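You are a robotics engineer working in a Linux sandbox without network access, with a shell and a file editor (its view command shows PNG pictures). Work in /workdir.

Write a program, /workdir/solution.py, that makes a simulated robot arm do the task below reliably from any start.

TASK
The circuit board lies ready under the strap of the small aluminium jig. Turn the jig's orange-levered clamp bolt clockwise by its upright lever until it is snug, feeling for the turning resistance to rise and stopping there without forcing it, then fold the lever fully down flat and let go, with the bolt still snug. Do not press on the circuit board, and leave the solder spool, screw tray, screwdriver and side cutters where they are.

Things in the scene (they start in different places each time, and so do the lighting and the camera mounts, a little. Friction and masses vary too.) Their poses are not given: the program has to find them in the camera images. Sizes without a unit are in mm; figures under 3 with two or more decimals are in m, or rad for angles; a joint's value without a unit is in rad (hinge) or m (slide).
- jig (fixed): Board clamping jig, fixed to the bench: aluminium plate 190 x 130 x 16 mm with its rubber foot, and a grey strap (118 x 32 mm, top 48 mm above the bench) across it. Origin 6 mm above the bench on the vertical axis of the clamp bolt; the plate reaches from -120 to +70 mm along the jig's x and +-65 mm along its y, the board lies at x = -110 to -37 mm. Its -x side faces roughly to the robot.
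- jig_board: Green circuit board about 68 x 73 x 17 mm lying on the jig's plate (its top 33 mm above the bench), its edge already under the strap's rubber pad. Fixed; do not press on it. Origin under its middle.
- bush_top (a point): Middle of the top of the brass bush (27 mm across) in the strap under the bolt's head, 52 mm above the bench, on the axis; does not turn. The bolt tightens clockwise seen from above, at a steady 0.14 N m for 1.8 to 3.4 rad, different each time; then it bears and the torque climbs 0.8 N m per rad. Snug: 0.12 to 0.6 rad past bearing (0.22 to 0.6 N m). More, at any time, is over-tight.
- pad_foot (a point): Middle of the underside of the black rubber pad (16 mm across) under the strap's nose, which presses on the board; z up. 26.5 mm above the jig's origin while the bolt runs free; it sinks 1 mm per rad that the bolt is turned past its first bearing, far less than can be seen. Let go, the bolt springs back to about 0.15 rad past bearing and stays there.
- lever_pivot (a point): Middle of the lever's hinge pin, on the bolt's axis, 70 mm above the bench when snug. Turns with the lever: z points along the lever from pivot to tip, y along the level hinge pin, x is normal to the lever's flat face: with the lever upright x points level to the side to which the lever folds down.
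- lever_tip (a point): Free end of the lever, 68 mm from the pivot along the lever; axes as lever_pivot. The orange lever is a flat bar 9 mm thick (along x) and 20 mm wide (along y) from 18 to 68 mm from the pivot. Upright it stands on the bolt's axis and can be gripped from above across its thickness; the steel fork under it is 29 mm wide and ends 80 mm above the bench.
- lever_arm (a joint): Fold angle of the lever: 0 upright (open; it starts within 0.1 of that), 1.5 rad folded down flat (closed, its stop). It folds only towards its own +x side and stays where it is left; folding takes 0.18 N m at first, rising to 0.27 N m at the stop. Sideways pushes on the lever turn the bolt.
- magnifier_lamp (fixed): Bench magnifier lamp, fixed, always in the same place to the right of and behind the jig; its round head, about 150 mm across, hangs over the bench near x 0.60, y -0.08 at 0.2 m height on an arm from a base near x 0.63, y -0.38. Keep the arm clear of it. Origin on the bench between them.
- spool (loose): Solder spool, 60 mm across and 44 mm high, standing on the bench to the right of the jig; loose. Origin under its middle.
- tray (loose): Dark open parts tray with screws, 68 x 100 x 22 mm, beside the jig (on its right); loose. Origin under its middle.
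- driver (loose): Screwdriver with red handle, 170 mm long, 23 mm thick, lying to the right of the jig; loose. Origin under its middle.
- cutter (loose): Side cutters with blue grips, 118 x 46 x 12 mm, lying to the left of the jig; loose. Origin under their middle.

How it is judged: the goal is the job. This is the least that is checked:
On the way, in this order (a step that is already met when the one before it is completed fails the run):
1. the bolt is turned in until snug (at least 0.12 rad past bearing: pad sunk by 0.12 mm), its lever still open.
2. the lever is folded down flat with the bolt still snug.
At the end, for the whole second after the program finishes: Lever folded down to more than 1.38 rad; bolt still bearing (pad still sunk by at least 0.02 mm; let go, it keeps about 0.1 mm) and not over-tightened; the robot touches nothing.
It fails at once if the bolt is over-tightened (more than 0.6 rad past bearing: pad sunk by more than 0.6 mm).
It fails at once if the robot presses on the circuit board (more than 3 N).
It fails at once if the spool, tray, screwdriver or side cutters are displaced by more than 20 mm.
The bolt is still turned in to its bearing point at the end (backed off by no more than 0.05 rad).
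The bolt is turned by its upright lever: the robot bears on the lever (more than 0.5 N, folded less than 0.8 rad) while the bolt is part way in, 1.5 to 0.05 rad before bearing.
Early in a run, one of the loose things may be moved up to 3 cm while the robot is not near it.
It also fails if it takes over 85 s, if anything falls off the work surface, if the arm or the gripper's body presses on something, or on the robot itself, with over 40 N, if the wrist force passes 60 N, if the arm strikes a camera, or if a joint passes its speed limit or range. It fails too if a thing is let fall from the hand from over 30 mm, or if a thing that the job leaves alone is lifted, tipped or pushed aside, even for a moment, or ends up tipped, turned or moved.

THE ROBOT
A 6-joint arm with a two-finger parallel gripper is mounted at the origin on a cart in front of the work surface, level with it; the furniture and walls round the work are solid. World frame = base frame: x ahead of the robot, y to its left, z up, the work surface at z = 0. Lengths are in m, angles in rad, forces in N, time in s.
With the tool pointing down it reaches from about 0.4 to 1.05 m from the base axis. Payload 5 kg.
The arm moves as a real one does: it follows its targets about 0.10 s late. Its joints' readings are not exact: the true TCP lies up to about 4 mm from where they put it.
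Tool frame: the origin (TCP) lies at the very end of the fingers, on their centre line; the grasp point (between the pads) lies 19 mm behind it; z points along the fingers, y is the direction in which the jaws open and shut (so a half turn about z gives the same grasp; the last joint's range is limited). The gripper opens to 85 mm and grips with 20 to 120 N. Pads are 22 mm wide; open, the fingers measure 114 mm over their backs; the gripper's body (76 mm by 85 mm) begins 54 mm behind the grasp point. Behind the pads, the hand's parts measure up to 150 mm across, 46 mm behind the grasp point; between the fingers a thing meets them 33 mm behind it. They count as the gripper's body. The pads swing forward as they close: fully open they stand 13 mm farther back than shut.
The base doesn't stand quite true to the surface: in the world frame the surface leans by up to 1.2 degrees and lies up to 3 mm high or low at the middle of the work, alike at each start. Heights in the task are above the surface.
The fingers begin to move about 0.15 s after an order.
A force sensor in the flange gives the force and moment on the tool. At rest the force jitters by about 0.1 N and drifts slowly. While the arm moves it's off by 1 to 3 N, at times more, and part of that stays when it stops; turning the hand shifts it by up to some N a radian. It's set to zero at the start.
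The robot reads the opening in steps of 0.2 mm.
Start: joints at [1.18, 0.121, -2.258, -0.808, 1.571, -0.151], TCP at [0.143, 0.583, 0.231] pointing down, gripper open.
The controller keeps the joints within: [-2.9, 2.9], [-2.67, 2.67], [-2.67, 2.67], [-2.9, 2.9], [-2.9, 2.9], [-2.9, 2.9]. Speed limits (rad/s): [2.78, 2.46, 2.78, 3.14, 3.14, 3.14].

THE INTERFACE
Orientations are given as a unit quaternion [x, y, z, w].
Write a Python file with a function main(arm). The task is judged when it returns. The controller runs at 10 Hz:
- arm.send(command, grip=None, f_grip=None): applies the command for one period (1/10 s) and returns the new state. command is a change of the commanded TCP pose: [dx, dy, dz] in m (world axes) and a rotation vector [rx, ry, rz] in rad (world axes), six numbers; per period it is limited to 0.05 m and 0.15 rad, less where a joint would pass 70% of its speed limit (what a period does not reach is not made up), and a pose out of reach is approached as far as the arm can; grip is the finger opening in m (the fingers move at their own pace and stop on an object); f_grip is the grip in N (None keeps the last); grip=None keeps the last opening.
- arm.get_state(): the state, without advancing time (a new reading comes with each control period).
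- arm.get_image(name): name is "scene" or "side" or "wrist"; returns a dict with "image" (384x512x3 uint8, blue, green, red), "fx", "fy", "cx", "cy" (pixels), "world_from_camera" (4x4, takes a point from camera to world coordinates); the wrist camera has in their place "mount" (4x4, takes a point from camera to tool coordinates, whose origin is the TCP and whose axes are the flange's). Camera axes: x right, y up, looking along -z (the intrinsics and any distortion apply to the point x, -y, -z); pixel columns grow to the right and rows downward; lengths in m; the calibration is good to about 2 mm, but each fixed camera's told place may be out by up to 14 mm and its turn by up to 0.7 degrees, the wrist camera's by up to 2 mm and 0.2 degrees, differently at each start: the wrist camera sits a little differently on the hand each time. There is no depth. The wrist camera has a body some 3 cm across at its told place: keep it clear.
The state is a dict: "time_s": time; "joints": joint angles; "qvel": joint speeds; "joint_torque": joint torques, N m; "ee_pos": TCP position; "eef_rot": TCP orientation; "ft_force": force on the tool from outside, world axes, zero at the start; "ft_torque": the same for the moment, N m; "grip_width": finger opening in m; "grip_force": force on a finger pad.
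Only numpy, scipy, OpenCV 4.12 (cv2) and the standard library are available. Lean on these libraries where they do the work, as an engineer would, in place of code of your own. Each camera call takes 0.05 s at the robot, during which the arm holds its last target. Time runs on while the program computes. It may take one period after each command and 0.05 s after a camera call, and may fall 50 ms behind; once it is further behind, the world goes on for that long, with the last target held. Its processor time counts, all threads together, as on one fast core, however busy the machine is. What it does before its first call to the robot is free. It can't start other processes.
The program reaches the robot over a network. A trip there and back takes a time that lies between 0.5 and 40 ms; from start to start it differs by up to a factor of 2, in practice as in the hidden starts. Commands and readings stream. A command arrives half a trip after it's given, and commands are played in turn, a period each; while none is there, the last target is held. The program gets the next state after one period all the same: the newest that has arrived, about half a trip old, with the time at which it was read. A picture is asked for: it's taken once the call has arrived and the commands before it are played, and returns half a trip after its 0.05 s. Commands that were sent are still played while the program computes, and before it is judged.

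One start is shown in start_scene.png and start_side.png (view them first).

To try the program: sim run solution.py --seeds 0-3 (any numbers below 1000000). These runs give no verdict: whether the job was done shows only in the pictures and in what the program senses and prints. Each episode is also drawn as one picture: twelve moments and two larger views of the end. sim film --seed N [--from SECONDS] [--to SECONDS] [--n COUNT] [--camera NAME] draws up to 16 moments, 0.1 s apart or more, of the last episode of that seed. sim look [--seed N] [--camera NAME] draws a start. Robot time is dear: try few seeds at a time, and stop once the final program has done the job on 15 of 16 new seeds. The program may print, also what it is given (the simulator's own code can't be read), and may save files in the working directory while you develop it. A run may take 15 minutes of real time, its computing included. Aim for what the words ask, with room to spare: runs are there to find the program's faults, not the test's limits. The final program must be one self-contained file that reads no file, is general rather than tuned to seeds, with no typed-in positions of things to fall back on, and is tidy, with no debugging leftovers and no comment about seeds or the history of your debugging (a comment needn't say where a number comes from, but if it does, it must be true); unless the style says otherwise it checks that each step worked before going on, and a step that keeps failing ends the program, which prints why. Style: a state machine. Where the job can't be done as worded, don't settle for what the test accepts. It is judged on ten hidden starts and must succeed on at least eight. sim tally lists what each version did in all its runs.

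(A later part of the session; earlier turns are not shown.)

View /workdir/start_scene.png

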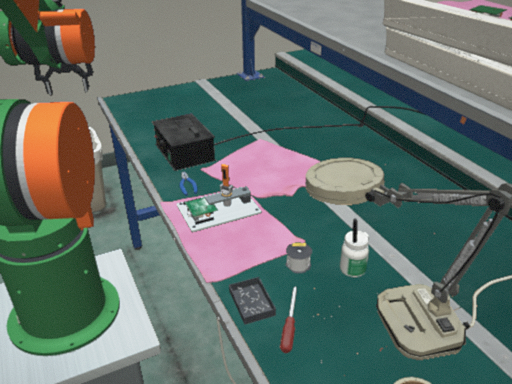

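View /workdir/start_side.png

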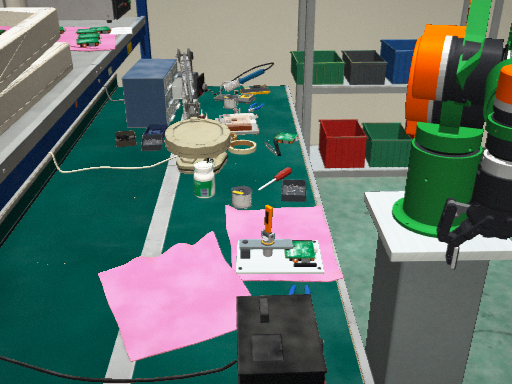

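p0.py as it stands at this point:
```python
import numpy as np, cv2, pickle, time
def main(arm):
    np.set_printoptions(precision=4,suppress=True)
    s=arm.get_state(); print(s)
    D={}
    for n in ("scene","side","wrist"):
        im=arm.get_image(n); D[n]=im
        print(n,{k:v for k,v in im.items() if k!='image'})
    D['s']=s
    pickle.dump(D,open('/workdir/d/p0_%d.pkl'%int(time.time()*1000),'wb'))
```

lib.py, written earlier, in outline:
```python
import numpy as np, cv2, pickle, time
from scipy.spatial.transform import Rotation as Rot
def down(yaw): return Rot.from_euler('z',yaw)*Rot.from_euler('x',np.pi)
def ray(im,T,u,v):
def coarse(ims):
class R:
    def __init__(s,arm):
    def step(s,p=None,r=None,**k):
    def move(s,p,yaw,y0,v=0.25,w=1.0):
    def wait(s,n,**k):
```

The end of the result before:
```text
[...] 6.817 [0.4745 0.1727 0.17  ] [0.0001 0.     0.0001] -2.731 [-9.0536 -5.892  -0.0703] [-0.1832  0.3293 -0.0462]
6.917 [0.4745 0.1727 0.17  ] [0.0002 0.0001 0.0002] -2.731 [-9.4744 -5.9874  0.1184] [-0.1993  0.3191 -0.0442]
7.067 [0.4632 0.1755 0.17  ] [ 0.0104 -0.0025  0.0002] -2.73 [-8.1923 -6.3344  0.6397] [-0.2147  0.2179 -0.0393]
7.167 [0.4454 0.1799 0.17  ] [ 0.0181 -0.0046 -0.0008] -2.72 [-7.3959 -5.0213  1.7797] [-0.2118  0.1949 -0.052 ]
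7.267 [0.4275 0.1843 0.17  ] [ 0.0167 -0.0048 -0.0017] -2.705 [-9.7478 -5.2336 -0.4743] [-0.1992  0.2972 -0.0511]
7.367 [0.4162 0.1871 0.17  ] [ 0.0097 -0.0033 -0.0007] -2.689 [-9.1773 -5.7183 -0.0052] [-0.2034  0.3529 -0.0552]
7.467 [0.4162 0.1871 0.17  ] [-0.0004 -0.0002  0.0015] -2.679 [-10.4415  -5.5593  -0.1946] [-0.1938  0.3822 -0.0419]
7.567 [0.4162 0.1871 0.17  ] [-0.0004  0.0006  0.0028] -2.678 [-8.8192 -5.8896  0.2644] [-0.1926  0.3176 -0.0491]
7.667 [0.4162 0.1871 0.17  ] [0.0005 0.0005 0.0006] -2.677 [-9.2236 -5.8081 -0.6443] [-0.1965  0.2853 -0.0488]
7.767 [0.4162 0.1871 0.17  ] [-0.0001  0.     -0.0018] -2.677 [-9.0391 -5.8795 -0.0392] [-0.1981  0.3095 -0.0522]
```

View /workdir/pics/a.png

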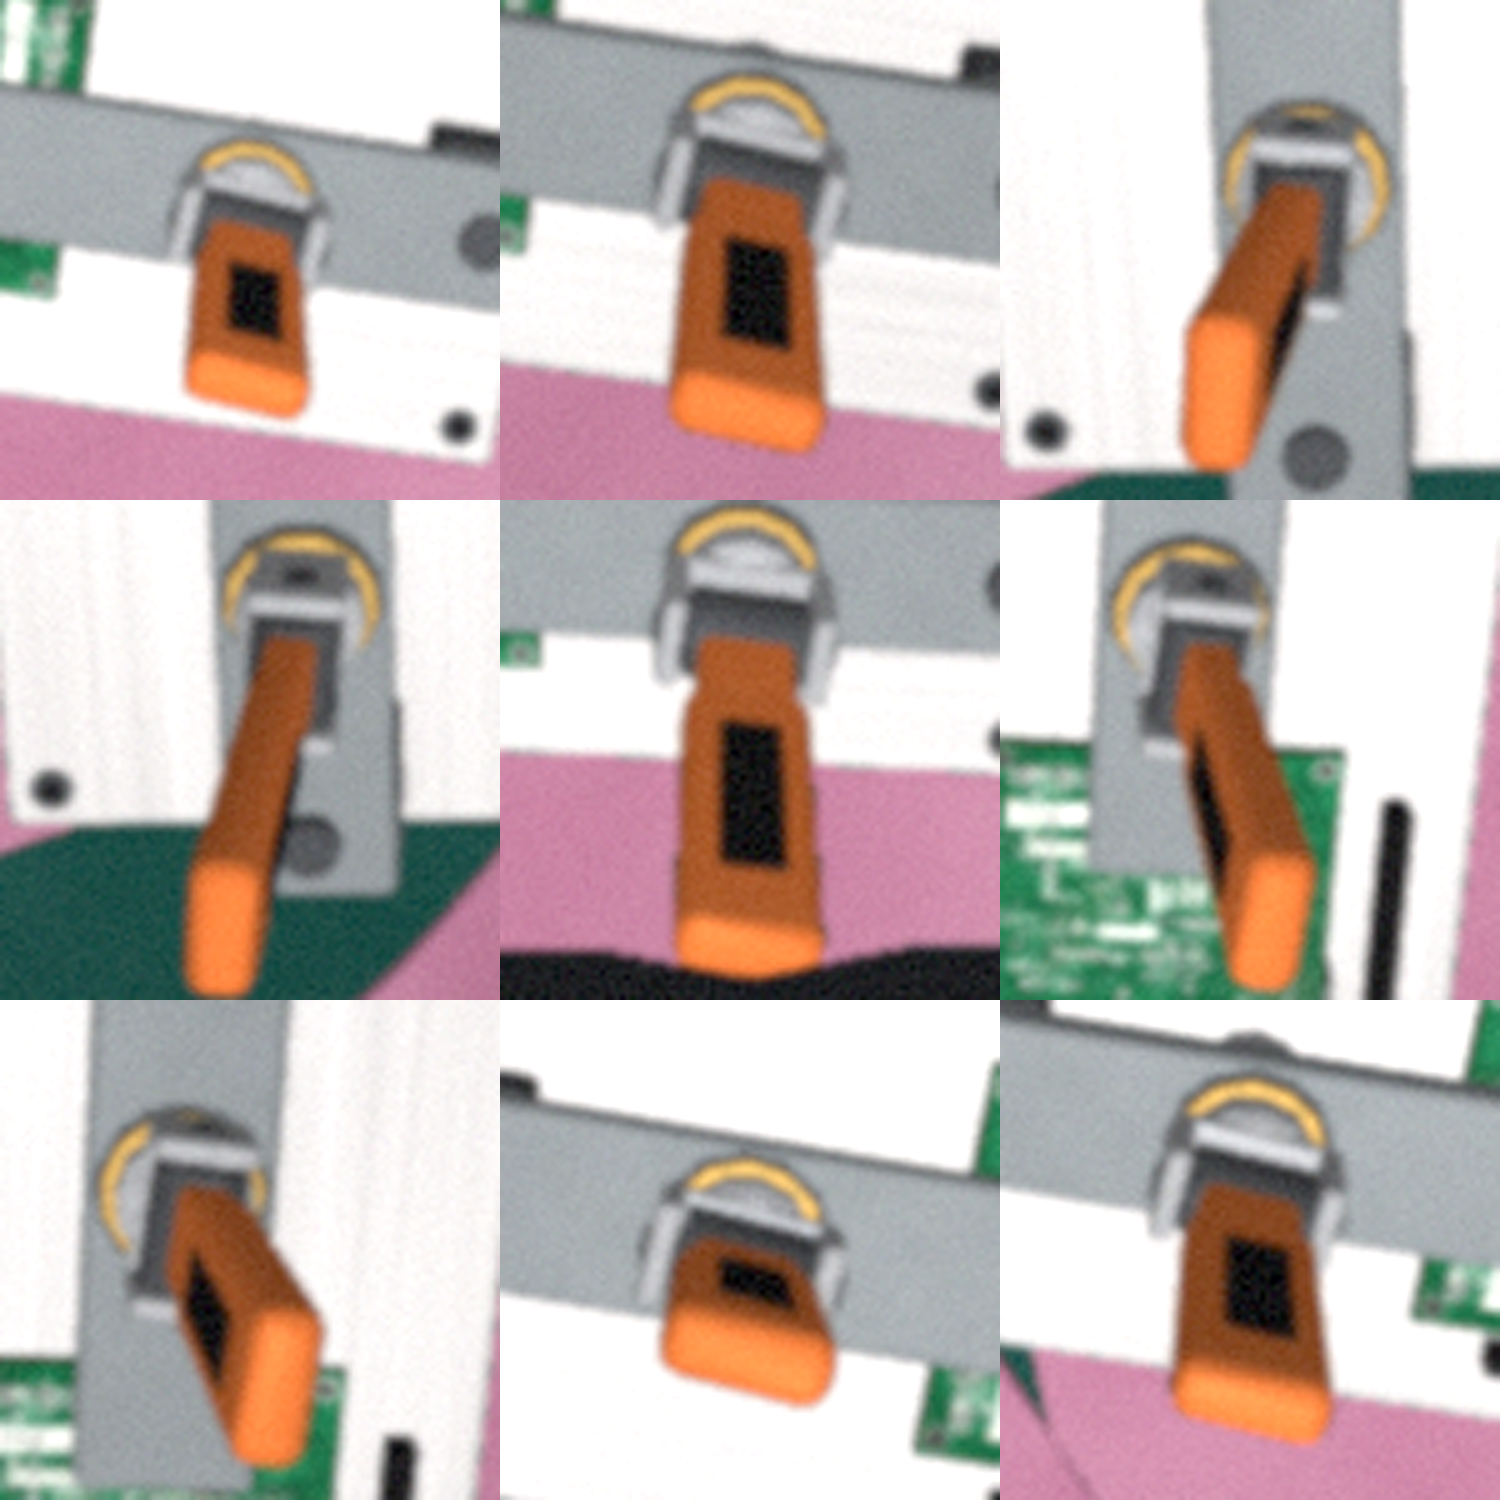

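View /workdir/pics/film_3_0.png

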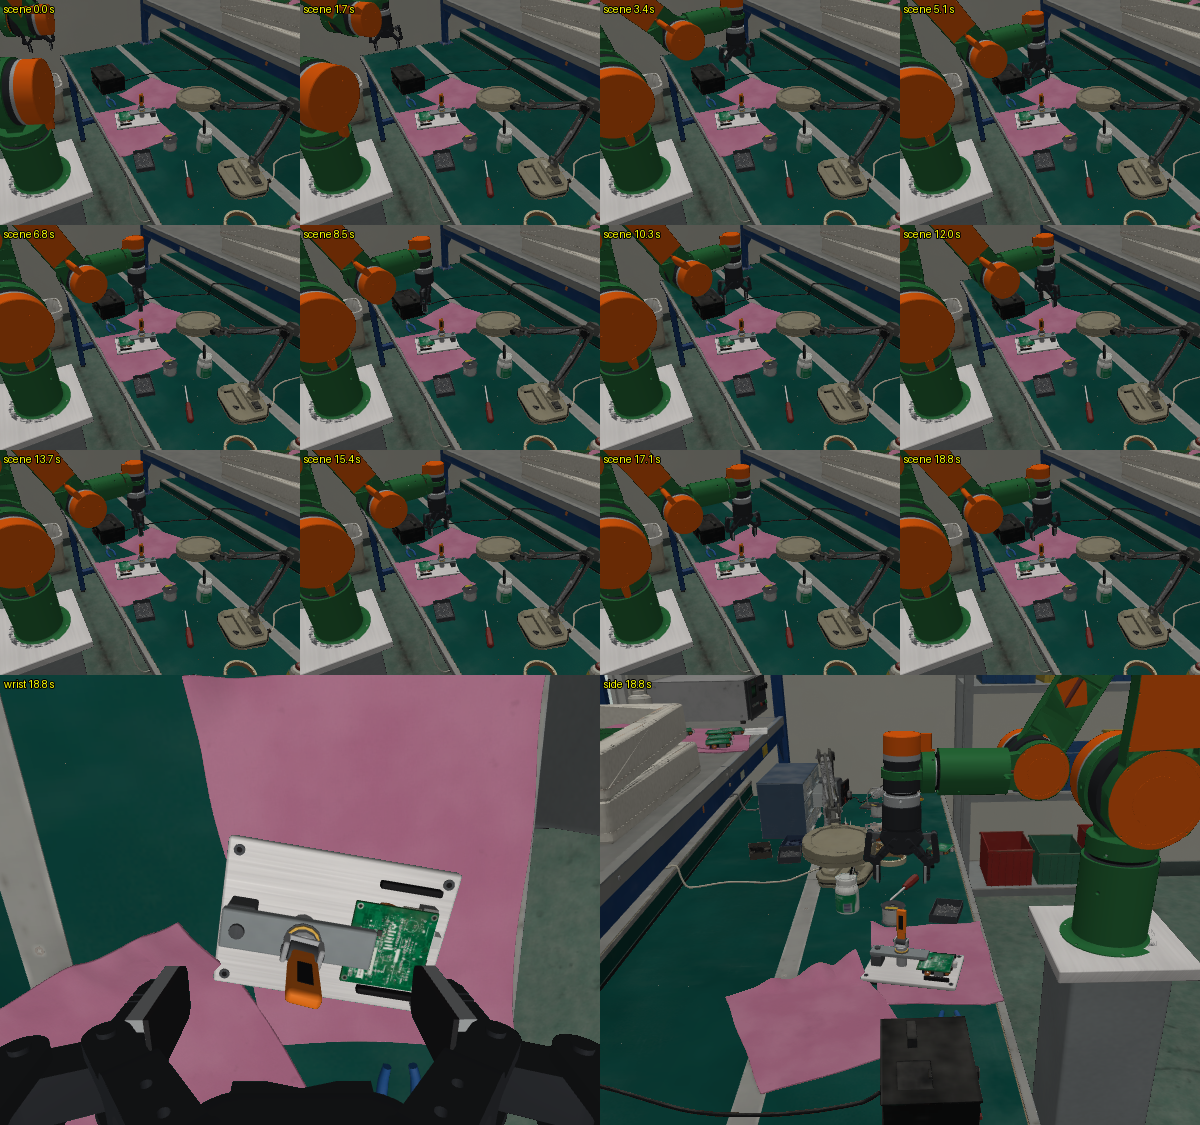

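```bash
cd /workdir; cat > p0.py <<'E'
import pickle, time
def main(arm):
    D={n:arm.get_image(n) for n in ("scene","side")}
    pickle.dump(D,open('/workdir/d/p0_%d.pkl'%int(time.time()*1000),'wb'))
E
sim run p0.py --seeds 2-11 | grep -c ran
cat > a3.py <<'E'
from lib import *
import glob
from scipy.optimize import least_squares
I=[]
for f in sorted(glob.glob('d/p0*')):
    D=pickle.load(open(f,'rb')); c=coarse([D['scene'],D['side']]); print('   r',np.hypot(*c[:2]))
    I.append(cv2.resize(D['side']['image'][170:300,180:350],None,fx=2,fy=2))
cv2.imwrite('pics/a.png',np.vstack([np.hstack(I[k:k+4]) for k in (0,4,8)]))
D=pickle.load(open(sorted(glob.glob('d/p1*'))[-1],'rb'))
q=np.array([l['joints'] for l in D['log']]);P=np.array([l['ee_pos'] for l in D['log']]);Z=Rot.from_quat([l['eef_rot'] for l in D['log']]).apply([0,0,1])
def fk(x,q,Z):
    a,b,d,h,e,L,r0=x
    r=r0+a*np.sin(q[:,1])+b*np.sin(q[:,1]-q[:,2])+e*np.sin(q[:,1]-q[:,2]+q[:,3]); z=h+a*np.cos(q[:,1])+b*np.cos(q[:,1]-q[:,2])+e*np.cos(q[:,1]-q[:,2]+q[:,3])
    return np.c_[r*np.cos(q[:,0])-d*np.sin(q[:,0]),r*np.sin(q[:,0])+d*np.cos(q[:,0]),z]+L*Z
s=least_squares(lambda x:(fk(x,q,Z)-P).ravel(),[.5,.5,.1,.2,.1,.3,0]); print(s.x,np.abs(s.fun).max())
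a,b,d,h,e,L,r0=s.x
for z in (.07,.11,.17):
    m=np.sqrt(a*a+b*b+2*a*b*np.cos(2.67)); print(z,np.hypot(np.sqrt(m*m-(z+L-h)**2)+e+r0,d))
E
python3 a3.py
```

View /workdir/pics/a.png

```text
10
coarse [0.4666 0.2141 0.112 ] [0.4623 0.226  0.112 ]
   r 0.5139291432133035
coarse [0.4788 0.1598 0.112 ] [0.4702 0.1856 0.112 ]
   r 0.5049527843784495
coarse [0.4406 0.1589 0.112 ] [0.4643 0.1939 0.112 ]
   r 0.48565292009401245
coarse [0.4722 0.1667 0.112 ] [0.4828 0.1726 0.112 ]
   r 0.5067599606660571
coarse [0.468  0.1914 0.112 ] [0.4796 0.2184 0.112 ]
   r 0.5162111299541933
coarse [0.4784 0.1739 0.112 ] [0.4944 0.1942 0.112 ]
   r 0.5200686847034425
coarse [0.4809 0.1958 0.112 ] [0.4759 0.1885 0.112 ]
   r 0.5155560939061109
coarse [0.4656 0.2036 0.112 ] [0.4735 0.2316 0.112 ]
   r 0.5175408275042939
coarse [0.4614 0.2022 0.112 ] [0.4478 0.2027 0.112 ]
   r 0.4976389469838966
coarse [0.4814 0.2295 0.112 ] [0.492  0.2672 0.112 ]
   r 0.5464109008556767
coarse [0.5023 0.1637 0.112 ] [0.4921 0.1791 0.112 ]
   r 0.5259456062291391
coarse [0.4235 0.1517 0.112 ] [0.4645 0.1674 0.112 ]
   r 0.4717653312686937
[0.4156 0.4133 0.0903 0.3491 0.2575 0.2315 0.    ] 2.622227990300985e-10
0.07 0.45433724766579525
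0.11 0.46000234632017317
0.17 0.4530485810714845
```

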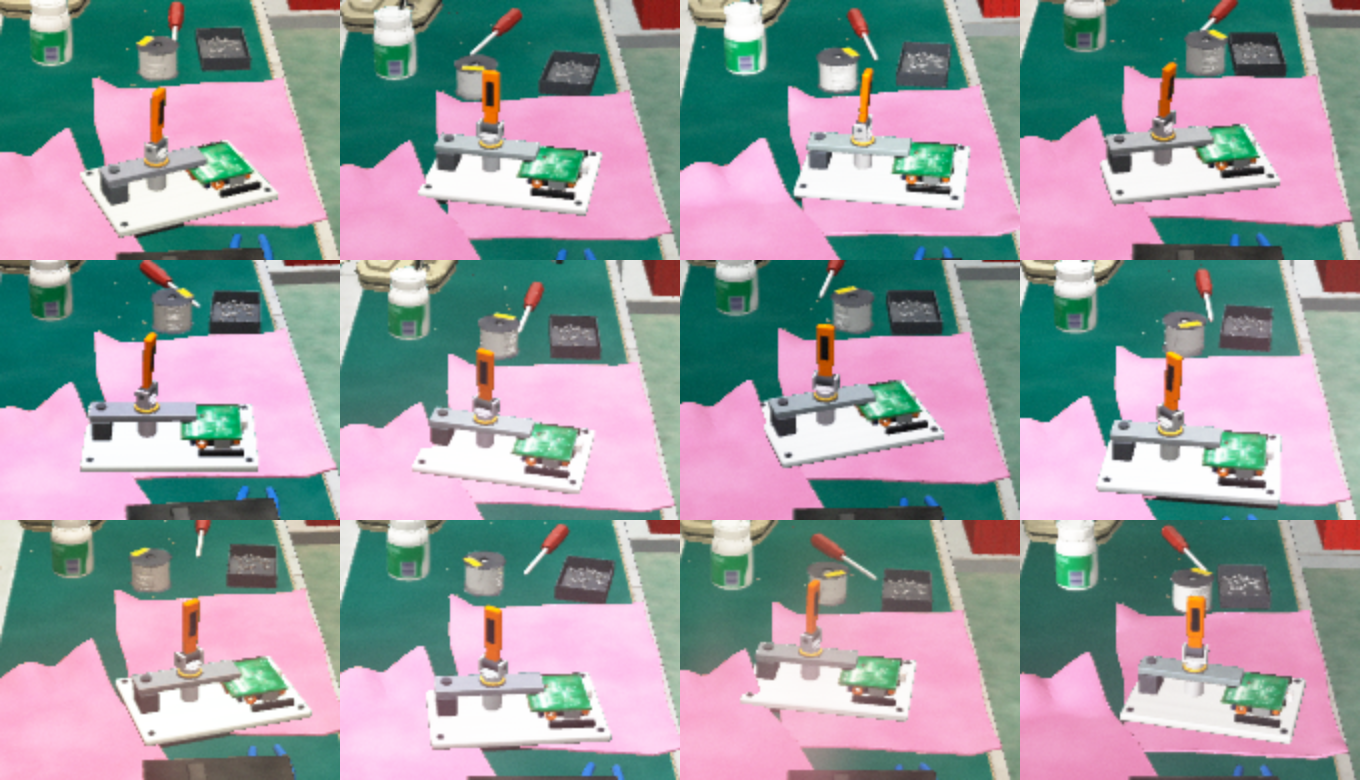

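```bash
cd /workdir; cat > a4.py <<'E'
from lib import *
import glob
from scipy.optimize import least_squares
D=pickle.load(open(sorted(glob.glob('d/p1*'))[-1],'rb'))
A=np.linspace(0,2*np.pi,36,endpoint=False); DIR=np.c_[np.cos(A),np.sin(A)]
def mask(im):
    hsv=cv2.cvtColor(cv2.resize(cv2.GaussianBlur(im,(0,0),0.7),None,fx=2,fy=2),cv2.COLOR_BGR2HSV)
    m=cv2.inRange(hsv,(3,130,50),(15,255,255))
    m=cv2.morphologyEx(m,cv2.MORPH_OPEN,np.ones((5,5),np.uint8))
    c=max(cv2.findContours(m,cv2.RETR_EXTERNAL,cv2.CHAIN_APPROX_NONE)[0],key=lambda c:cv2.contourArea(cv2.convexHull(c)))
    return (c[:,0]+.5)/2-.5
V=[]
for im in D['ims']:
    T=np.eye(4);T[:3,:3]=Rot.from_quat(im['s']['eef_rot']).as_matrix();T[:3,3]=im['s']['ee_pos']
    c=mask(im['image']); V.append((im,T,(c@DIR.T).max(0),c))
S=np.array([[a,b] for a in(-1,1) for b in(-1,1)])
def pts(x):
    rr,nw,nt,ns=x[9:13]
    P=np.vstack([np.c_[S*[.0045-rr,.01-rr],[s]*4] for s in(.018+rr,.068-rr)]+[np.c_[S*[nt-rr,nw-rr],[ns+rr]*4]])
    return Rot.from_euler('ZYX',x[3:6]).apply(P)+x[:3]
def sup(x,v):
    im,T=v[:2]; M=im['mount'].copy(); M[:2,3]+=x[7:9]; W=T@M
    p=(pts(x)-W[:3,3])@W[:3,:3]; d=-p[:,2]
    uv=np.c_[im['cx']+im['fx']*p[:,0]/d,im['cy']-im['fy']*p[:,1]/d]
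    return (uv@DIR.T+(x[9]*im['fx']/d)[:,None]).max(0)+x[6]
use=[0,2,3,5,6,7,8]
x0=np.r_[D['c'][:2],.07,1.4,0,0,0,0,0,.002,.007,.0045,.008]
s=least_squares(lambda x:np.concatenate([sup(x,V[i])-V[i][2] for i in use]),x0,x_scale=[.001]*3+[.02]*3+[.5]+[.001]*6,loss='soft_l1',f_scale=.5)
print(s.x,s.fun.reshape(len(use),-1).std(1))
I=[]
for v in V:
    im=cv2.resize(v[0]['image'],None,fx=5,fy=5); c=v[3]
    cv2.polylines(im,[((c+.5)*5).astype(np.int32)],True,(255,255,0),1); u,w=(c.mean(0)*5).astype(int); I.append(cv2.getRectSubPix(im,(400,400),(float(u),float(w))))
cv2.imwrite('pics/a.png',np.vstack([np.hstack(I[k:k+3]) for k in (0,3,6)]))
L=D['log'][40:]; q=np.array([l['joints'][5] for l in L]); y=np.array([l['joints'][0] for l in L])-q; F=np.array([np.r_[l['ft_force'],l['ft_torque']] for l in L])
for nm,B in (('q6',np.c_[q*0+1,np.cos(q),np.sin(q)]),('yaw',np.c_[q*0+1,np.cos(y),np.sin(y)]),('yaw+lin',np.c_[q*0+1,np.cos(y),np.sin(y),y]),('2h',np.c_[q*0+1,np.cos(y),np.sin(y),np.cos(2*y),np.sin(2*y)])):
    k=np.linalg.lstsq(B,F,rcond=None)[0]; print(nm,(F-B@k).std(0)); print(k)
P=pickle.load(open(sorted(glob.glob('d/p0*'))[1],'rb'))
for u,v in((200,168),(236,160)):
    o,d=ray(P['scene'],P['scene']['world_from_camera'],u,v);print(o-d*o[2]/d[2])
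E
python3 a4.py
```

View /workdir/pics/a.png

```text
[ 0.4711  0.1501  0.0733  1.247  -0.0546  0.014  -1.4265  0.0015  0.0002  0.0034  0.0084  0.0049  0.0024] [0.3337 0.3548 0.3288 0.2377 0.3027 0.2507 0.3311]
q6 [0.6782 0.6045 0.5358 0.0183 0.0274 0.0085]
[[-1.7618 -7.6009  0.1033 -0.2566  0.0581 -0.0711]
 [ 7.4712  1.8354 -0.1677  0.066  -0.2565  0.0073]
 [ 2.0501 -7.4319  0.0852 -0.258  -0.0685 -0.0738]]
yaw [0.5651 0.5873 0.5361 0.0168 0.0234 0.0082]
[[-1.5793 -7.5279  0.0983 -0.254   0.0518 -0.0706]
 [ 7.7503  0.4644 -0.1478  0.0184 -0.2659 -0.0063]
 [-0.6362  7.5983 -0.1121  0.2643  0.0199  0.0734]]
yaw+lin [0.5649 0.5823 0.5352 0.0168 0.0233 0.0082]
[[-1.5625 -7.614   0.063  -0.2547  0.0549 -0.0708]
 [ 7.7212  0.6131 -0.0866  0.0195 -0.2713 -0.006 ]
 [-0.5985  7.4053 -0.1914  0.2628  0.027   0.0731]
 [-0.0259  0.1325  0.0545  0.001  -0.0048  0.0002]]
2h [0.5621 0.576  0.5312 0.0163 0.0233 0.0082]
[[-1.6126 -7.4698  0.0551 -0.2515  0.052  -0.0706]
 [ 7.7909  0.3923 -0.0992  0.0154 -0.266  -0.0063]
 [-0.6205  7.5728 -0.0858  0.263   0.0196  0.0734]
 [-0.0641  0.1389  0.0009  0.003  -0.0024  0.0003]
 [-0.113   0.1949 -0.1536  0.0086  0.0009  0.0002]]
[0.433  0.4319 0.    ]
[0.547 0.421 0.   ]
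```

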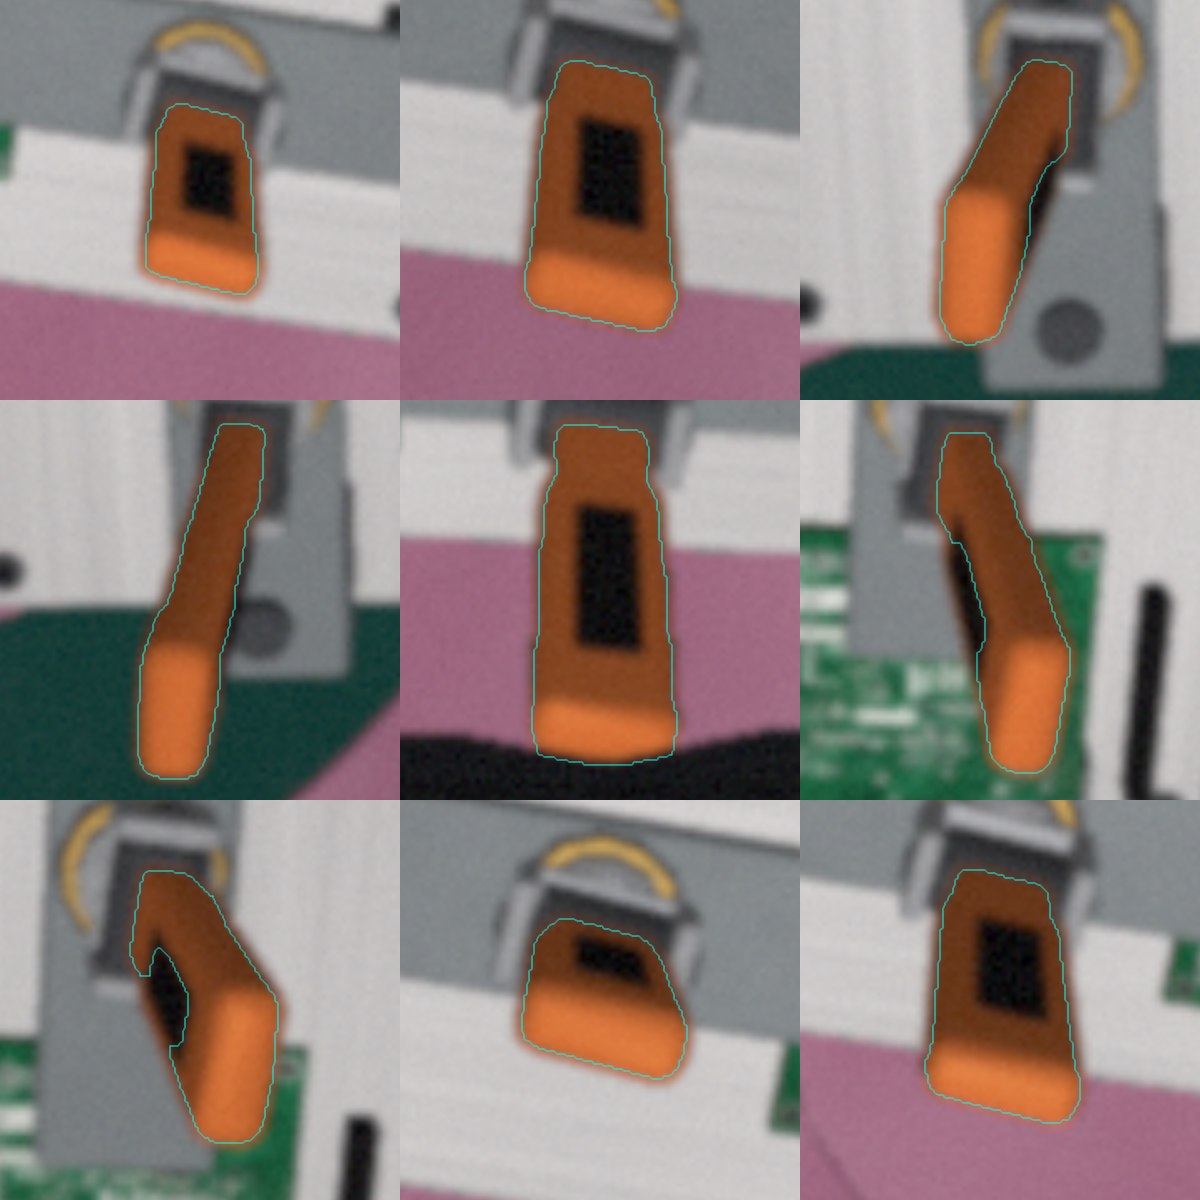

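```bash
cd /workdir; cat > solution.py <<'E'
"""Turn the jig's clamp bolt snug by its upright lever, then fold the lever flat.

States: locate -> survey -> grip -> turn (-> regrip -> grip -> turn) -> release
        -> find_side -> fold -> check.
Lengths are in m, angles in rad. A yaw or heading grows anticlockwise seen from above.
"""
from dataclasses import dataclass

import cv2
import numpy as np
from scipy.optimize import least_squares
from scipy.spatial.transform import Rotation

DT = 0.1
UP = np.array([0.0, 0.0, 1.0])

# The lever and its bolt.
PIVOT_HEIGHT = 0.070
LEVER_LENGTH, LEVER_THICKNESS, LEVER_WIDTH = 0.068, 0.009, 0.020
BAR_START, NECK_START, NECK_WIDTH, EDGE_RADIUS = 0.018, 0.005, 0.016, 0.003
FOLD_STOP, FOLDED = 1.5, 1.38
FREE_TORQUE, BEARING_STIFFNESS = 0.14, 0.8
LEAST_FREE_TURN, MOST_FREE_TURN = 1.8, 3.4
SPRING_BACK_TO = 0.15

# How the job is done.
WRIST_RANGE = 2.8           # usable travel of the last joint either way
CLEAR_HEIGHT = 0.170        # TCP height at which the hand clears the upright lever
OPEN, AJAR = 0.085, 0.030   # finger openings for looking and for working round the lever
GRIP_DEPTH, GRIP_FORCE = 0.026, 60.0
SNUG_TURN = 0.34            # aim past bearing, in the middle of the snug range
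TORQUE_LIMIT, FORCE_LIMIT = 0.52, 30.0
PUSH_RADIUS = 0.054         # where along the lever the fingertip pushes
PUSH_SKEW = 0.10            # pushes are skewed clockwise, so they cannot loosen the bolt
PROBE_FOLD = 0.17           # a lever that gives this far is folding
BLOCKED_FORCE, STOP_FORCE = 8.0, 11.0
MAX_TILT = 0.28
ATTEMPTS = 3


class StepFailed(Exception):
    """A step did not work. `retry` names the state to go on from; None ends the job."""

    def __init__(self, reason, retry=None):
        super().__init__(reason)
        self.retry = retry


def level(heading):
    return np.array([np.cos(heading), np.sin(heading), 0.0])


def hand_down(yaw):
    return Rotation.from_euler("xz", [np.pi, yaw])


def ease(share):
    """Minimum-jerk profile from 0 to 1."""
    s = np.clip(share, 0.0, 1.0)
    return s ** 3 * (10 - 15 * s + 6 * s * s)


def wrap(angle, period=2 * np.pi):
    return (angle + period / 2) % period - period / 2


# ---------------------------------------------------------------- vision

@dataclass
class Lever:
    pivot: np.ndarray
    heading: float          # normal of the flat face
    fold: float             # lean towards the heading


OUTLINE_DIRECTIONS = np.array([level(a)[:2] for a in np.linspace(0, 2 * np.pi, 36, endpoint=False)])

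# The lever is modelled as the convex hull of balls of EDGE_RADIUS round these points.
LEVER_CORNERS = np.array([
    [sx * (LEVER_THICKNESS / 2 - EDGE_RADIUS), sy * (width / 2 - EDGE_RADIUS), along]
    for along, width in ((NECK_START + EDGE_RADIUS, NECK_WIDTH),
                         (BAR_START + EDGE_RADIUS, LEVER_WIDTH),
                         (LEVER_LENGTH - EDGE_RADIUS, LEVER_WIDTH))
    for sx in (-1, 1) for sy in (-1, 1)])


def project(picture, points):
    """Pixels and depths of world points."""
    pose = picture["world_from_camera"]
    local = (np.atleast_2d(points) - pose[:3, 3]) @ pose[:3, :3]
    depth = -local[:, 2]
    return np.c_[picture["cx"] + picture["fx"] * local[:, 0] / depth,
                 picture["cy"] - picture["fy"] * local[:, 1] / depth], depth


def point_at_height(picture, pixel, height):
    pose = picture["world_from_camera"]
    ray = pose[:3, :3] @ [(pixel[0] - picture["cx"]) / picture["fx"],
                          (picture["cy"] - pixel[1]) / picture["fy"], -1.0]
    return pose[:3, 3] + ray * (height - pose[2, 3]) / ray[2]


def orange_mask(image):
    hsv = cv2.cvtColor(image, cv2.COLOR_BGR2HSV)
    chroma = cv2.subtract(image[:, :, 2], image[:, :, 0])
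    return cv2.inRange(hsv, (3, 90, 40), (16, 255, 255)) & cv2.inRange(chroma, 40, 255)


def upright_orange_spots(picture):
    """World places of the slim upright orange blobs, each taken to be at the lever's height."""
    mask = cv2.morphologyEx(orange_mask(picture["image"]), cv2.MORPH_CLOSE, np.ones((7, 3), np.uint8))
    _, _, stats, centres = cv2.connectedComponentsWithStats(mask)
    return [point_at_height(picture, centre, PIVOT_HEIGHT + 0.6 * LEVER_LENGTH)
            for (_, _, width, height, area), centre in zip(stats[1:], centres[1:])
            if 15 < area < 600 and 10 < height < 50 and height > width]


def lever_outline(picture, expected):
    """Outline in pixels of the lever, the large orange blob near `expected`; None if not there."""
    half, zoom = 95, 2
    centre = np.round(project(picture, expected)[0][0])
    patch = cv2.getRectSubPix(picture["image"], (2 * half + 1,) * 2, tuple(map(float, centre)))
    patch = cv2.resize(cv2.GaussianBlur(patch, (0, 0), 0.7), None, fx=zoom, fy=zoom)
    mask = cv2.morphologyEx(orange_mask(patch), cv2.MORPH_OPEN, np.ones((5, 5), np.uint8))
    contours, _ = cv2.findContours(mask, cv2.RETR_EXTERNAL, cv2.CHAIN_APPROX_SIMPLE)
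    hull = max((cv2.convexHull(c) for c in contours), key=cv2.contourArea, default=None)
    if hull is None or cv2.contourArea(hull) < 200 * zoom ** 2:
        return None
    return (hull[:, 0] + 0.5) / zoom - 0.5 + centre - half


def fit_lever(views, guess, pivot_spread, fold_spread):
    """Fit the lever to (picture, outline) views. Returns the lever and the rms misfit in pixels.

    The mask's edge bias and the camera's sideways slip on the hand are fitted along with it.
    """
    start = np.r_[guess.pivot, guess.heading, guess.fold, 0.0, 0.0, 0.0, 0.0]
    spread = np.r_[pivot_spread, 3.0, fold_spread, 0.02, 1.0, 0.002, 0.002]
    extents = [(outline @ OUTLINE_DIRECTIONS.T).max(axis=0) for _, outline in views]

    def misfit(scaled):
        x = start + scaled * spread
        corners = Rotation.from_euler("ZYX", x[3:6]).apply(LEVER_CORNERS) + x[:3]
        errors = []
        for (picture, _), extent in zip(views, extents):
            slip = picture["world_from_camera"][:3, :2] @ x[7:9]
            pixels, depth = project(picture, corners - slip)
            reach = pixels @ OUTLINE_DIRECTIONS.T + (EDGE_RADIUS * picture["fx"] / depth)[:, None]
            errors.append(reach.max(axis=0) + x[6] - extent)
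        return np.concatenate(errors + [scaled])

    fit = least_squares(misfit, np.zeros(len(start)), loss="soft_l1", x_scale="jac", max_nfev=40)
    x = start + fit.x * spread
    return Lever(x[:3], x[3], x[4]), np.sqrt(np.mean(fit.fun[:-len(start)] ** 2))


# ---------------------------------------------------------------- arm

class Hand:
    """Tracks the commanded pose as a place, a yaw and a tilt about the tool's x axis."""

    def __init__(self, arm):
        self.arm = arm
        self.state = arm.get_state()
        self.place = np.array(self.state["ee_pos"])
        self.rotation = Rotation.from_quat(self.state["eef_rot"])
        x_axis = self.rotation.apply([1, 0, 0])
        joints_yaw = self.measured_yaw()
        self.yaw = joints_yaw + wrap(np.arctan2(x_axis[1], x_axis[0]) - joints_yaw)
        self.tilt = 0.0
        self.readings = None            # collects (yaw, wrench) while it is a list
        self.bias = np.zeros((3, 6))

    def measured_yaw(self):
        """Unwrapped yaw of the downward hand."""
        return self.state["joints"][0] - self.state["joints"][5]

    def yaw_at_wrist(self, wrist):
        """The yaw that the hand has here with the last joint at `wrist`."""
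        return self.state["joints"][0] - wrist

    def step(self, place=None, yaw=None, tilt=None, grip=None, f_grip=None):
        place = self.place if place is None else np.array(place)
        self.yaw = self.yaw if yaw is None else yaw
        self.tilt = self.tilt if tilt is None else tilt
        rotation = hand_down(self.yaw) * Rotation.from_euler("x", self.tilt)
        command = np.r_[place - self.place, (rotation * self.rotation.inv()).as_rotvec()]
        self.state = self.arm.send(command, grip=grip, f_grip=f_grip)
        self.place, self.rotation = place, rotation
        if self.readings is not None:
            self.readings.append((self.measured_yaw(), self.raw_wrench()))

    def hold(self, periods, **gripper):
        for _ in range(periods):
            self.step(**gripper)

    def move(self, place=None, yaw=None, tilt=None, speed=0.12, guard=None):
        """Smooth straight move. Returns False if it stopped at a force above `guard`."""
        start = np.r_[self.place, self.yaw, self.tilt]
        change = np.r_[self.place if place is None else place,
                       self.yaw if yaw is None else yaw,
                       self.tilt if tilt is None else tilt] - start
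        distance = np.linalg.norm(change[:3])
        seconds = max(0.5, distance / speed, 4.5 * np.sqrt(distance), abs(change[3]) / 0.75)
        periods = int(np.ceil(seconds / DT))
        for i in range(1, periods + 1):
            pose = start + ease(i / periods) * change
            self.step(pose[:3], pose[3], pose[4])
            if guard and np.linalg.norm(self.wrench()[:3]) > guard:
                return False
        return True

    def settle(self):
        self.hold(2)
        for _ in range(10):
            self.step()
            if (np.linalg.norm(self.state["ee_pos"] - self.place) < 0.0004
                    and np.abs(self.state["qvel"]).max() < 0.012):
                return

    def set_fingers(self, opening, f_grip=None):
        """Order an opening and wait until the fingers rest. Returns the opening they rest at."""
        self.hold(3, grip=opening, f_grip=f_grip)
        for _ in range(25):
            before = self.state["grip_width"]
            self.step()
            if abs(self.state["grip_width"] - before) < 0.0001:
                break
        return self.state["grip_width"]

    def picture(self):
        self.settle()
        picture = self.arm.get_image("wrist")
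        tool = np.eye(4)
        tool[:3, :3] = Rotation.from_quat(self.state["eef_rot"]).as_matrix()
        tool[:3, 3] = self.state["ee_pos"]
        return dict(picture, world_from_camera=tool @ picture["mount"])

    def raw_wrench(self):
        return np.r_[self.state["ft_force"], self.state["ft_torque"]]

    @staticmethod
    def bias_terms(yaw):
        return np.array([1.0, np.cos(yaw), np.sin(yaw)])

    def wrench(self):
        """Force and moment from outside, less the sensor's yaw-dependent bias."""
        return self.raw_wrench() - self.bias_terms(self.measured_yaw()) @ self.bias

    def fit_bias(self):
        """Fit the bias to the readings collected in free air."""
        yaws, wrenches = zip(*self.readings)
        self.bias = np.linalg.lstsq([self.bias_terms(y) for y in yaws], wrenches, rcond=None)[0]
        self.readings = None

    def mean_wrench(self, periods=4):
        wrenches = []
        for _ in range(periods):
            self.step()
            wrenches.append(self.wrench())
        return np.mean(wrenches, axis=0)

    def tare(self):
        self.bias[0] += self.mean_wrench(5)


# ---------------------------------------------------------------- job

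class ClampJob:
    """Each state is a method that returns the name of the next state, or None when done."""

    def __init__(self, arm):
        self.hand = Hand(arm)
        self.lever = None
        self.turned = 0.0               # clockwise turn given to the bolt so far
        self.free_torques = []          # readings from where the bolt surely runs free
        self.bearing_heading = None     # the lever's heading at first bearing

    def run(self):
        state, failures = "locate", {}
        while state:
            try:
                state = getattr(self, state)()
            except StepFailed as failure:
                failures[state] = failures.get(state, 0) + 1
                print(f"{state}: {failure}")
                self.withdraw()
                if failure.retry is None or failures[state] >= ATTEMPTS:
                    print(f"Giving up in state '{state}': {failure}")
                    return
                state = failure.retry

    def withdraw(self):
        """Let go of whatever is held and rise clear of the lever."""
        hand = self.hand
        if hand.state["grip_width"] < AJAR - 0.003:
            hand.set_fingers(AJAR)
        if hand.place[2] < CLEAR_HEIGHT:
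            hand.move(np.r_[hand.place[:2], CLEAR_HEIGHT], tilt=0.0)

    def view_lever(self, expected, retry):
        picture = self.hand.picture()
        outline = lever_outline(picture, expected)
        if outline is None:
            raise StepFailed("the wrist camera does not see the lever", retry)
        return picture, outline

    def above_pivot(self):
        return np.r_[self.lever.pivot[:2], CLEAR_HEIGHT]

    def mid_lever(self):
        lever = self.lever
        along = np.sin(lever.fold) * level(lever.heading) + np.cos(lever.fold) * UP
        return lever.pivot + 0.55 * LEVER_LENGTH * along

    def locate(self):
        """Find the lever with the fixed cameras, then roughly with the wrist camera."""
        hand = self.hand
        scene, side = (upright_orange_spots(hand.arm.get_image(name)) for name in ("scene", "side"))
        pairs = [(np.linalg.norm(a - b), (a + b) / 2) for a in scene for b in side]
        gap, spot = min(pairs, key=lambda pair: pair[0], default=(np.inf, None))
        if gap > 0.09:
            raise StepFailed("the fixed cameras do not agree on an orange lever", "locate")

        hand.step(grip=OPEN)
        bearing = np.arctan2(spot[1], spot[0])
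        hand.move(np.r_[spot[:2], CLEAR_HEIGHT + 0.06], bearing + WRIST_RANGE - 0.4, speed=0.2)
        view = self.view_lever(spot, "locate")
        pivot = np.r_[point_at_height(view[0], view[1].mean(axis=0), spot[2])[:2], PIVOT_HEIGHT]
        fits = [fit_lever([view], Lever(pivot, heading, 0.0), [0.03, 0.03, 0.001], 0.03)
                for heading in (0.0, np.pi / 3, 2 * np.pi / 3)]
        self.lever, misfit = min(fits, key=lambda fit: fit[1])
        if misfit > 2.0:
            raise StepFailed(f"the orange thing is not shaped like the lever ({misfit:.1f} px)", "locate")
        return "survey"

    def survey(self):
        """Swing the hand round above the lever: four views of it, and the force sensor's bias."""
        hand = self.hand
        hand.move(self.above_pivot(), hand.yaw_at_wrist(-0.75 * np.pi))
        hand.readings = []
        views = [self.view_lever(self.mid_lever(), "locate")]
        for _ in range(3):
            hand.move(yaw=hand.yaw - np.pi / 2)
            views.append(self.view_lever(self.mid_lever(), "locate"))
        hand.fit_bias()
        fits = [fit_lever(views, Lever(self.lever.pivot, self.lever.heading + turn, 0.0), [0.01] * 3, 0.1)
                for turn in (0.0, np.pi / 2)]
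        self.lever, misfit = min(fits, key=lambda fit: fit[1])
        if misfit > 1.2 or abs(self.lever.pivot[2] - PIVOT_HEIGHT) > 0.012:
            raise StepFailed(f"the views of the lever do not agree ({misfit:.1f} px)", "locate")
        if self.lever.fold < 0:         # it can only lean to its folding side, so try that side first
            self.lever.heading += np.pi
            self.lever.fold *= -1
        print(f"lever pivot at {self.lever.pivot.round(4)}, leaning {self.lever.fold:.3f} rad, misfit {misfit:.2f} px")
        return "grip"

    def grip(self):
        """Grip the upright lever across its thickness, with the most clockwise travel left."""
        hand, lever = self.hand, self.lever
        highest = hand.yaw_at_wrist(-WRIST_RANGE)
        yaw = highest - (highest - lever.heading - np.pi / 2) % np.pi
        hand.step(grip=AJAR)
        hand.move(self.above_pivot(), yaw)
        hand.settle()
        hand.tare()
        if not hand.move(lever.pivot + (LEVER_LENGTH - GRIP_DEPTH) * UP, speed=0.04, guard=BLOCKED_FORCE):
            raise StepFailed("the fingers met something on the way down", "survey")
        hand.settle()
        hand.tare()
        hand.set_fingers(LEVER_THICKNESS + 0.004, f_grip=20.0)
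        hand.hold(2, grip=0.0)
        for f_grip in np.linspace(20.0, GRIP_FORCE, 10):
            hand.step(self.yielded_place(), f_grip=f_grip)
        width = hand.state["grip_width"]
        if abs(width - LEVER_THICKNESS) > 0.003:
            raise StepFailed(f"the fingers closed to {width * 1000:.1f} mm, not on the lever's faces", "survey")
        lever.fold = 0.0
        return "turn"

    def yielded_place(self):
        """The next place of a hand that gives way to force, which keeps it on the bolt's axis."""
        force = self.hand.wrench()[:3]
        excess = force - np.clip(force, -1.5, 1.5)
        return self.hand.place + np.clip(2e-5 * excess, -0.0003, 0.0003)

    def turn(self):
        """Turn clockwise until the torque has risen to the middle of the snug range."""
        hand = self.hand
        travel = hand.yaw - hand.yaw_at_wrist(WRIST_RANGE)
        longest = MOST_FREE_TURN + SNUG_TURN + 0.25
        # If the wrist may run out, change grip early, while the bolt surely still runs free.
        regrip_yaw = None
        if travel < longest - self.turned:
            regrip_yaw = hand.yaw_at_wrist(-WRIST_RANGE) - np.pi - 0.05

        speed, rise, recent = 0.0, 0.0, []
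        while rise < BEARING_STIFFNESS * (SNUG_TURN - 0.02):
            if regrip_yaw is not None and hand.yaw <= regrip_yaw:
                return "regrip"
            if self.turned > longest:
                raise StepFailed("the bolt never came to bear")
            surely_free = self.turned < LEAST_FREE_TURN - 0.2
            wanted = 0.6 if surely_free else 0.4 if rise < 0.07 else 0.12
            speed = min(wanted, speed + 0.15)
            self.turned += speed * DT
            self.lever.heading -= speed * DT
            hand.step(self.yielded_place(), hand.yaw - speed * DT)

            wrench = hand.wrench()
            recent = recent[-1:] + [wrench[5]]
            if surely_free:
                self.free_torques.append(wrench[5])
            else:
                rise = np.mean(recent) - np.median(self.free_torques)
            if wrench[5] > TORQUE_LIMIT or np.linalg.norm(wrench[:3]) > FORCE_LIMIT:
                raise StepFailed(f"the bolt binds ({wrench[5]:.2f} N m, {np.linalg.norm(wrench[:3]):.0f} N)")

        hand.hold(2)
        torque, free = hand.mean_wrench()[5], np.median(self.free_torques)
        past = (torque - free) / BEARING_STIFFNESS
        print(f"turned {self.turned:.2f} rad: {free:.2f} N m free, {torque:.2f} N m now, {past:.2f} rad past bearing")
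        if past < 0.2:
            return "turn"
        self.bearing_heading = self.lever.heading + past
        return "release"

    def let_go(self):
        """Open slowly, so that the bolt springs back gently."""
        hand = self.hand
        hand.hold(2)
        self.lever.pivot = hand.place - (LEVER_LENGTH - GRIP_DEPTH) * UP
        width = hand.state["grip_width"]
        for opening in np.linspace(width - 0.001, width + 0.006, 10):
            hand.step(grip=opening)
        if hand.set_fingers(AJAR) < AJAR - 0.003:
            raise StepFailed("the fingers did not open")

    def regrip(self):
        self.let_go()
        self.withdraw()
        return "grip"

    def release(self):
        self.let_go()
        self.lever.heading = self.bearing_heading - SPRING_BACK_TO
        return "find_side"

    def push_pose(self, fold, clearance=0.0):
        """Place, yaw and tilt that put a fingertip's inner edge on the back of the lever at `fold`.

        When the lever folds towards the robot the hand leans away from it, to stay within reach.
        """
        pivot, heading = self.lever.pivot, self.lever.heading - PUSH_SKEW
        ahead, left = level(heading), level(heading + np.pi / 2)
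        yaw = self.hand.yaw + wrap(heading + np.pi / 2 - self.hand.yaw, np.pi)
        inwards = max(0.0, -ahead @ level(np.arctan2(pivot[1], pivot[0])))
        lean = MAX_TILT * inwards * ease((fold - PROBE_FOLD) / 0.9)
        along = np.sin(fold) * ahead + np.cos(fold) * UP
        normal = np.cos(fold) * ahead - np.sin(fold) * UP
        edge = pivot + PUSH_RADIUS * along - (LEVER_THICKNESS / 2 + clearance) * normal + 0.003 * left
        place = edge + AJAR / 2 * (np.cos(lean) * ahead + np.sin(lean) * UP)
        return place, yaw, -lean * np.sign(level(yaw - np.pi / 2) @ ahead)

    def find_side(self):
        """The lever looks alike from both sides: push it lightly to feel which way it gives."""
        hand = self.hand
        for _ in range(2):
            hand.move(*self.push_pose(0.0, clearance=0.003))
            hand.settle()
            hand.tare()
            for fold in np.arange(-0.055, PROBE_FOLD, 0.007):
                hand.step(*self.push_pose(fold))
                if -hand.wrench()[:3] @ level(self.lever.heading) > BLOCKED_FORCE:
                    break
            else:
                self.lever.fold = fold
                return "fold"
            hand.step(*self.push_pose(fold - 0.03))
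            self.lever.heading += np.pi
            self.bearing_heading += np.pi
        raise StepFailed("the lever gives to neither side")

    def fold(self):
        """Push the lever along its arc until its stop is felt."""
        hand, lever = self.hand, self.lever
        speed = 0.07
        while np.linalg.norm(hand.wrench()[:3]) < STOP_FORCE:
            if lever.fold > FOLD_STOP + 0.2:
                raise StepFailed("the lever's stop was not felt")
            speed = min(speed + 0.04, np.interp(lever.fold, [1.1, 1.38], [0.35, 0.06]))
            lever.fold += speed * DT
            hand.step(*self.push_pose(lever.fold))
        print(f"stop felt at {lever.fold:.2f} rad")
        hand.move(*self.push_pose(lever.fold, clearance=0.008))
        return "check"

    def check(self):
        """Rise clear, and see from two sides how far the lever is folded and where it points."""
        hand = self.hand
        self.lever.fold = min(self.lever.fold, FOLD_STOP)
        hand.move(self.above_pivot(), tilt=0.0)
        hand.step(grip=OPEN)
        hand.hold(5)
        views = [self.view_lever(self.mid_lever(), "check")]
        hand.move(yaw=hand.yaw + np.pi * np.sign(hand.state["joints"][5]) * 0.85)
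        views.append(self.view_lever(self.mid_lever(), "check"))
        seen, misfit = fit_lever(views, self.lever, [0.0005] * 3, 0.5)
        past = wrap(self.bearing_heading - seen.heading)
        print(f"lever seen folded {seen.fold:.2f} rad, bolt {past:.2f} rad past bearing, misfit {misfit:.2f} px")
        return None


def main(arm):
    ClampJob(arm).run()
E
cat > wrap.txt <<'E'


import pickle as _pk, time as _tm, sys as _sys
_main=main
class _Spy:
    def __init__(s,a): s.a=a; s.log=[]; s.ims=[]; s.job=None
    def get_state(s): return s.a.get_state()
    def get_image(s,n):
        i=s.a.get_image(n); s.ims.append((n,i,s.log[-1] if s.log else None)); return i
    def send(s,c,**k):
        st=s.a.send(c,**k); f=_sys._getframe(); tag=''
        while f.f_back and f.f_back.f_code.co_name!='run': f=f.f_back
        h=s.job.hand; L=s.job.lever
        s.log.append(dict(st,tag=f.f_code.co_name,cmd=h.place+c[:3],yaw=h.yaw,tilt=h.tilt,bias=h.bias.copy(),turned=s.job.turned,fold=L.fold if L else 0,heading=L.heading if L else 0,pivot=L.pivot.copy() if L else None,bh=s.job.bearing_heading)); return st
def main(arm):
    s=_Spy(arm); s.job=ClampJob(s)
    try: s.job.run()
    finally:
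        n='/workdir/d/r_%d.pkl'%int(_tm.time()*1000); _pk.dump(dict(log=s.log,ims=s.ims),open(n,'wb')); print(n)
E
cat > a5.py <<'E'
from solution import *
import pickle,glob,time
np.set_printoptions(precision=4,suppress=True,linewidth=170)
for f in sorted(glob.glob('d/p0*')):
    D=pickle.load(open(f,'rb')); a,b=[upright_orange_spots(D[n]) for n in('scene','side')]
    g,s=min([(np.linalg.norm(p-q),(p+q)/2) for p in a for q in b],key=lambda p:p[0]); print(len(a),len(b),round(g,3),s)
D=pickle.load(open(sorted(glob.glob('d/p1*'))[-1],'rb'));V=[]
for im in D['ims']:
    T=np.eye(4);T[:3,:3]=Rotation.from_quat(im['s']['eef_rot']).as_matrix();T[:3,3]=im['s']['ee_pos']
    p=dict(im,world_from_camera=T@im['mount']); V.append((p,lever_outline(p,D['c'])))
for h in (0,1,2):
    t=time.time();print(fit_lever(V[:1],Lever(np.r_[D['c'][:2],.07],h,0),[.03,.03,.001],.03),time.time()-t)
import solution
for ns in(.003,.005,.007,.009):
  for nw in (.014,.016):
    solution.LEVER_CORNERS[:4,2]=ns+.003; solution.LEVER_CORNERS[:4,1]=np.sign(solution.LEVER_CORNERS[:4,1])*(nw/2-.003)
    t=time.time();print(ns,nw,fit_lever([V[i] for i in (0,2,3,5,6,7,8)],Lever(np.r_[.47,.15,.07],1.2,0),[.01]*3,.1),time.time()-t)
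E
python3 a5.py
```

```text
3 5 0.01 [0.4642 0.22   0.1108]
3 5 0.029 [0.4746 0.1738 0.1108]
3 6 0.044 [0.4541 0.1838 0.1108]
3 5 0.013 [0.478  0.1721 0.1108]
1 5 0.029 [0.4747 0.2082 0.1108]
3 5 0.025 [0.4864 0.1823 0.1108]
3 5 0.009 [0.4791 0.195  0.1108]
3 6 0.02 [0.4705 0.2179 0.1108]
3 4 0.013 [0.4546 0.2027 0.1108]
3 1 0.037 [0.4873 0.2492 0.1108]
2 4 0.019 [0.4957 0.1682 0.1108]
2 4 0.041 [0.4449 0.1608 0.1108]
(Lever(pivot=array([0.4705, 0.1482, 0.07  ]), heading=np.float64(1.2336389424751062), fold=np.float64(-0.05444359674637774)), np.float64(0.22966944531185252)) 0.08542084693908691
(Lever(pivot=array([0.4705, 0.1482, 0.07  ]), heading=np.float64(1.2338790499130579), fold=np.float64(-0.05446777342440645)), np.float64(0.22950134028283375)) 0.06848812103271484
(Lever(pivot=array([0.4705, 0.1482, 0.07  ]), heading=np.float64(1.2341372514007833), fold=np.float64(-0.05449383407770538)), np.float64(0.22932372202233467)) 0.055908918380737305
0.003 0.014 (Lever(pivot=array([0.4711, 0.1503, 0.0718]), heading=np.float64(1.2462634202570717), fold=np.float64(-0.05573407505212046)), np.float64(0.4237687849011074)) 0.12175440788269043
0.003 0.016 (Lever(pivot=array([0.4711, 0.1502, 0.0719]), heading=np.float64(1.246934785608118), fold=np.float64(-0.05631169714605897)), np.float64(0.3105641332398542)) 0.1357097625732422
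0.005 0.014 (Lever(pivot=array([0.4711, 0.1504, 0.0713]), heading=np.float64(1.2462401121713278), fold=np.float64(-0.057309188295918204)), np.float64(0.5665970625067133)) 0.12355160713195801
0.005 0.016 (Lever(pivot=array([0.4711, 0.1504, 0.0714]), heading=np.float64(1.2466353205201137), fold=np.float64(-0.05744404342249339)), np.float64(0.3875283933160755)) 0.1215667724609375
0.007 0.014 (Lever(pivot=array([0.471 , 0.1506, 0.0709]), heading=np.float64(1.2448634618128542), fold=np.float64(-0.05921597798967559)), np.float64(0.7561560857620789)) 0.12265205383300781
0.007 0.016 (Lever(pivot=array([0.4711, 0.1505, 0.071 ]), heading=np.float64(1.2466464153913746), fold=np.float64(-0.05889432931101647)), np.float64(0.5562771298193072)) 0.07511115074157715
0.009 0.014 (Lever(pivot=array([0.471 , 0.1509, 0.0705]), heading=np.float64(1.244306993626137), fold=np.float64(-0.06223533036828458)), np.float64(0.9713004797307232)) 0.11195564270019531
0.009 0.016 (Lever(pivot=array([0.4711, 0.1507, 0.0707]), heading=np.float64(1.2466860433386027), fold=np.float64(-0.0609443920985156)), np.float64(0.7648193988257881)) 0.11284184455871582
```

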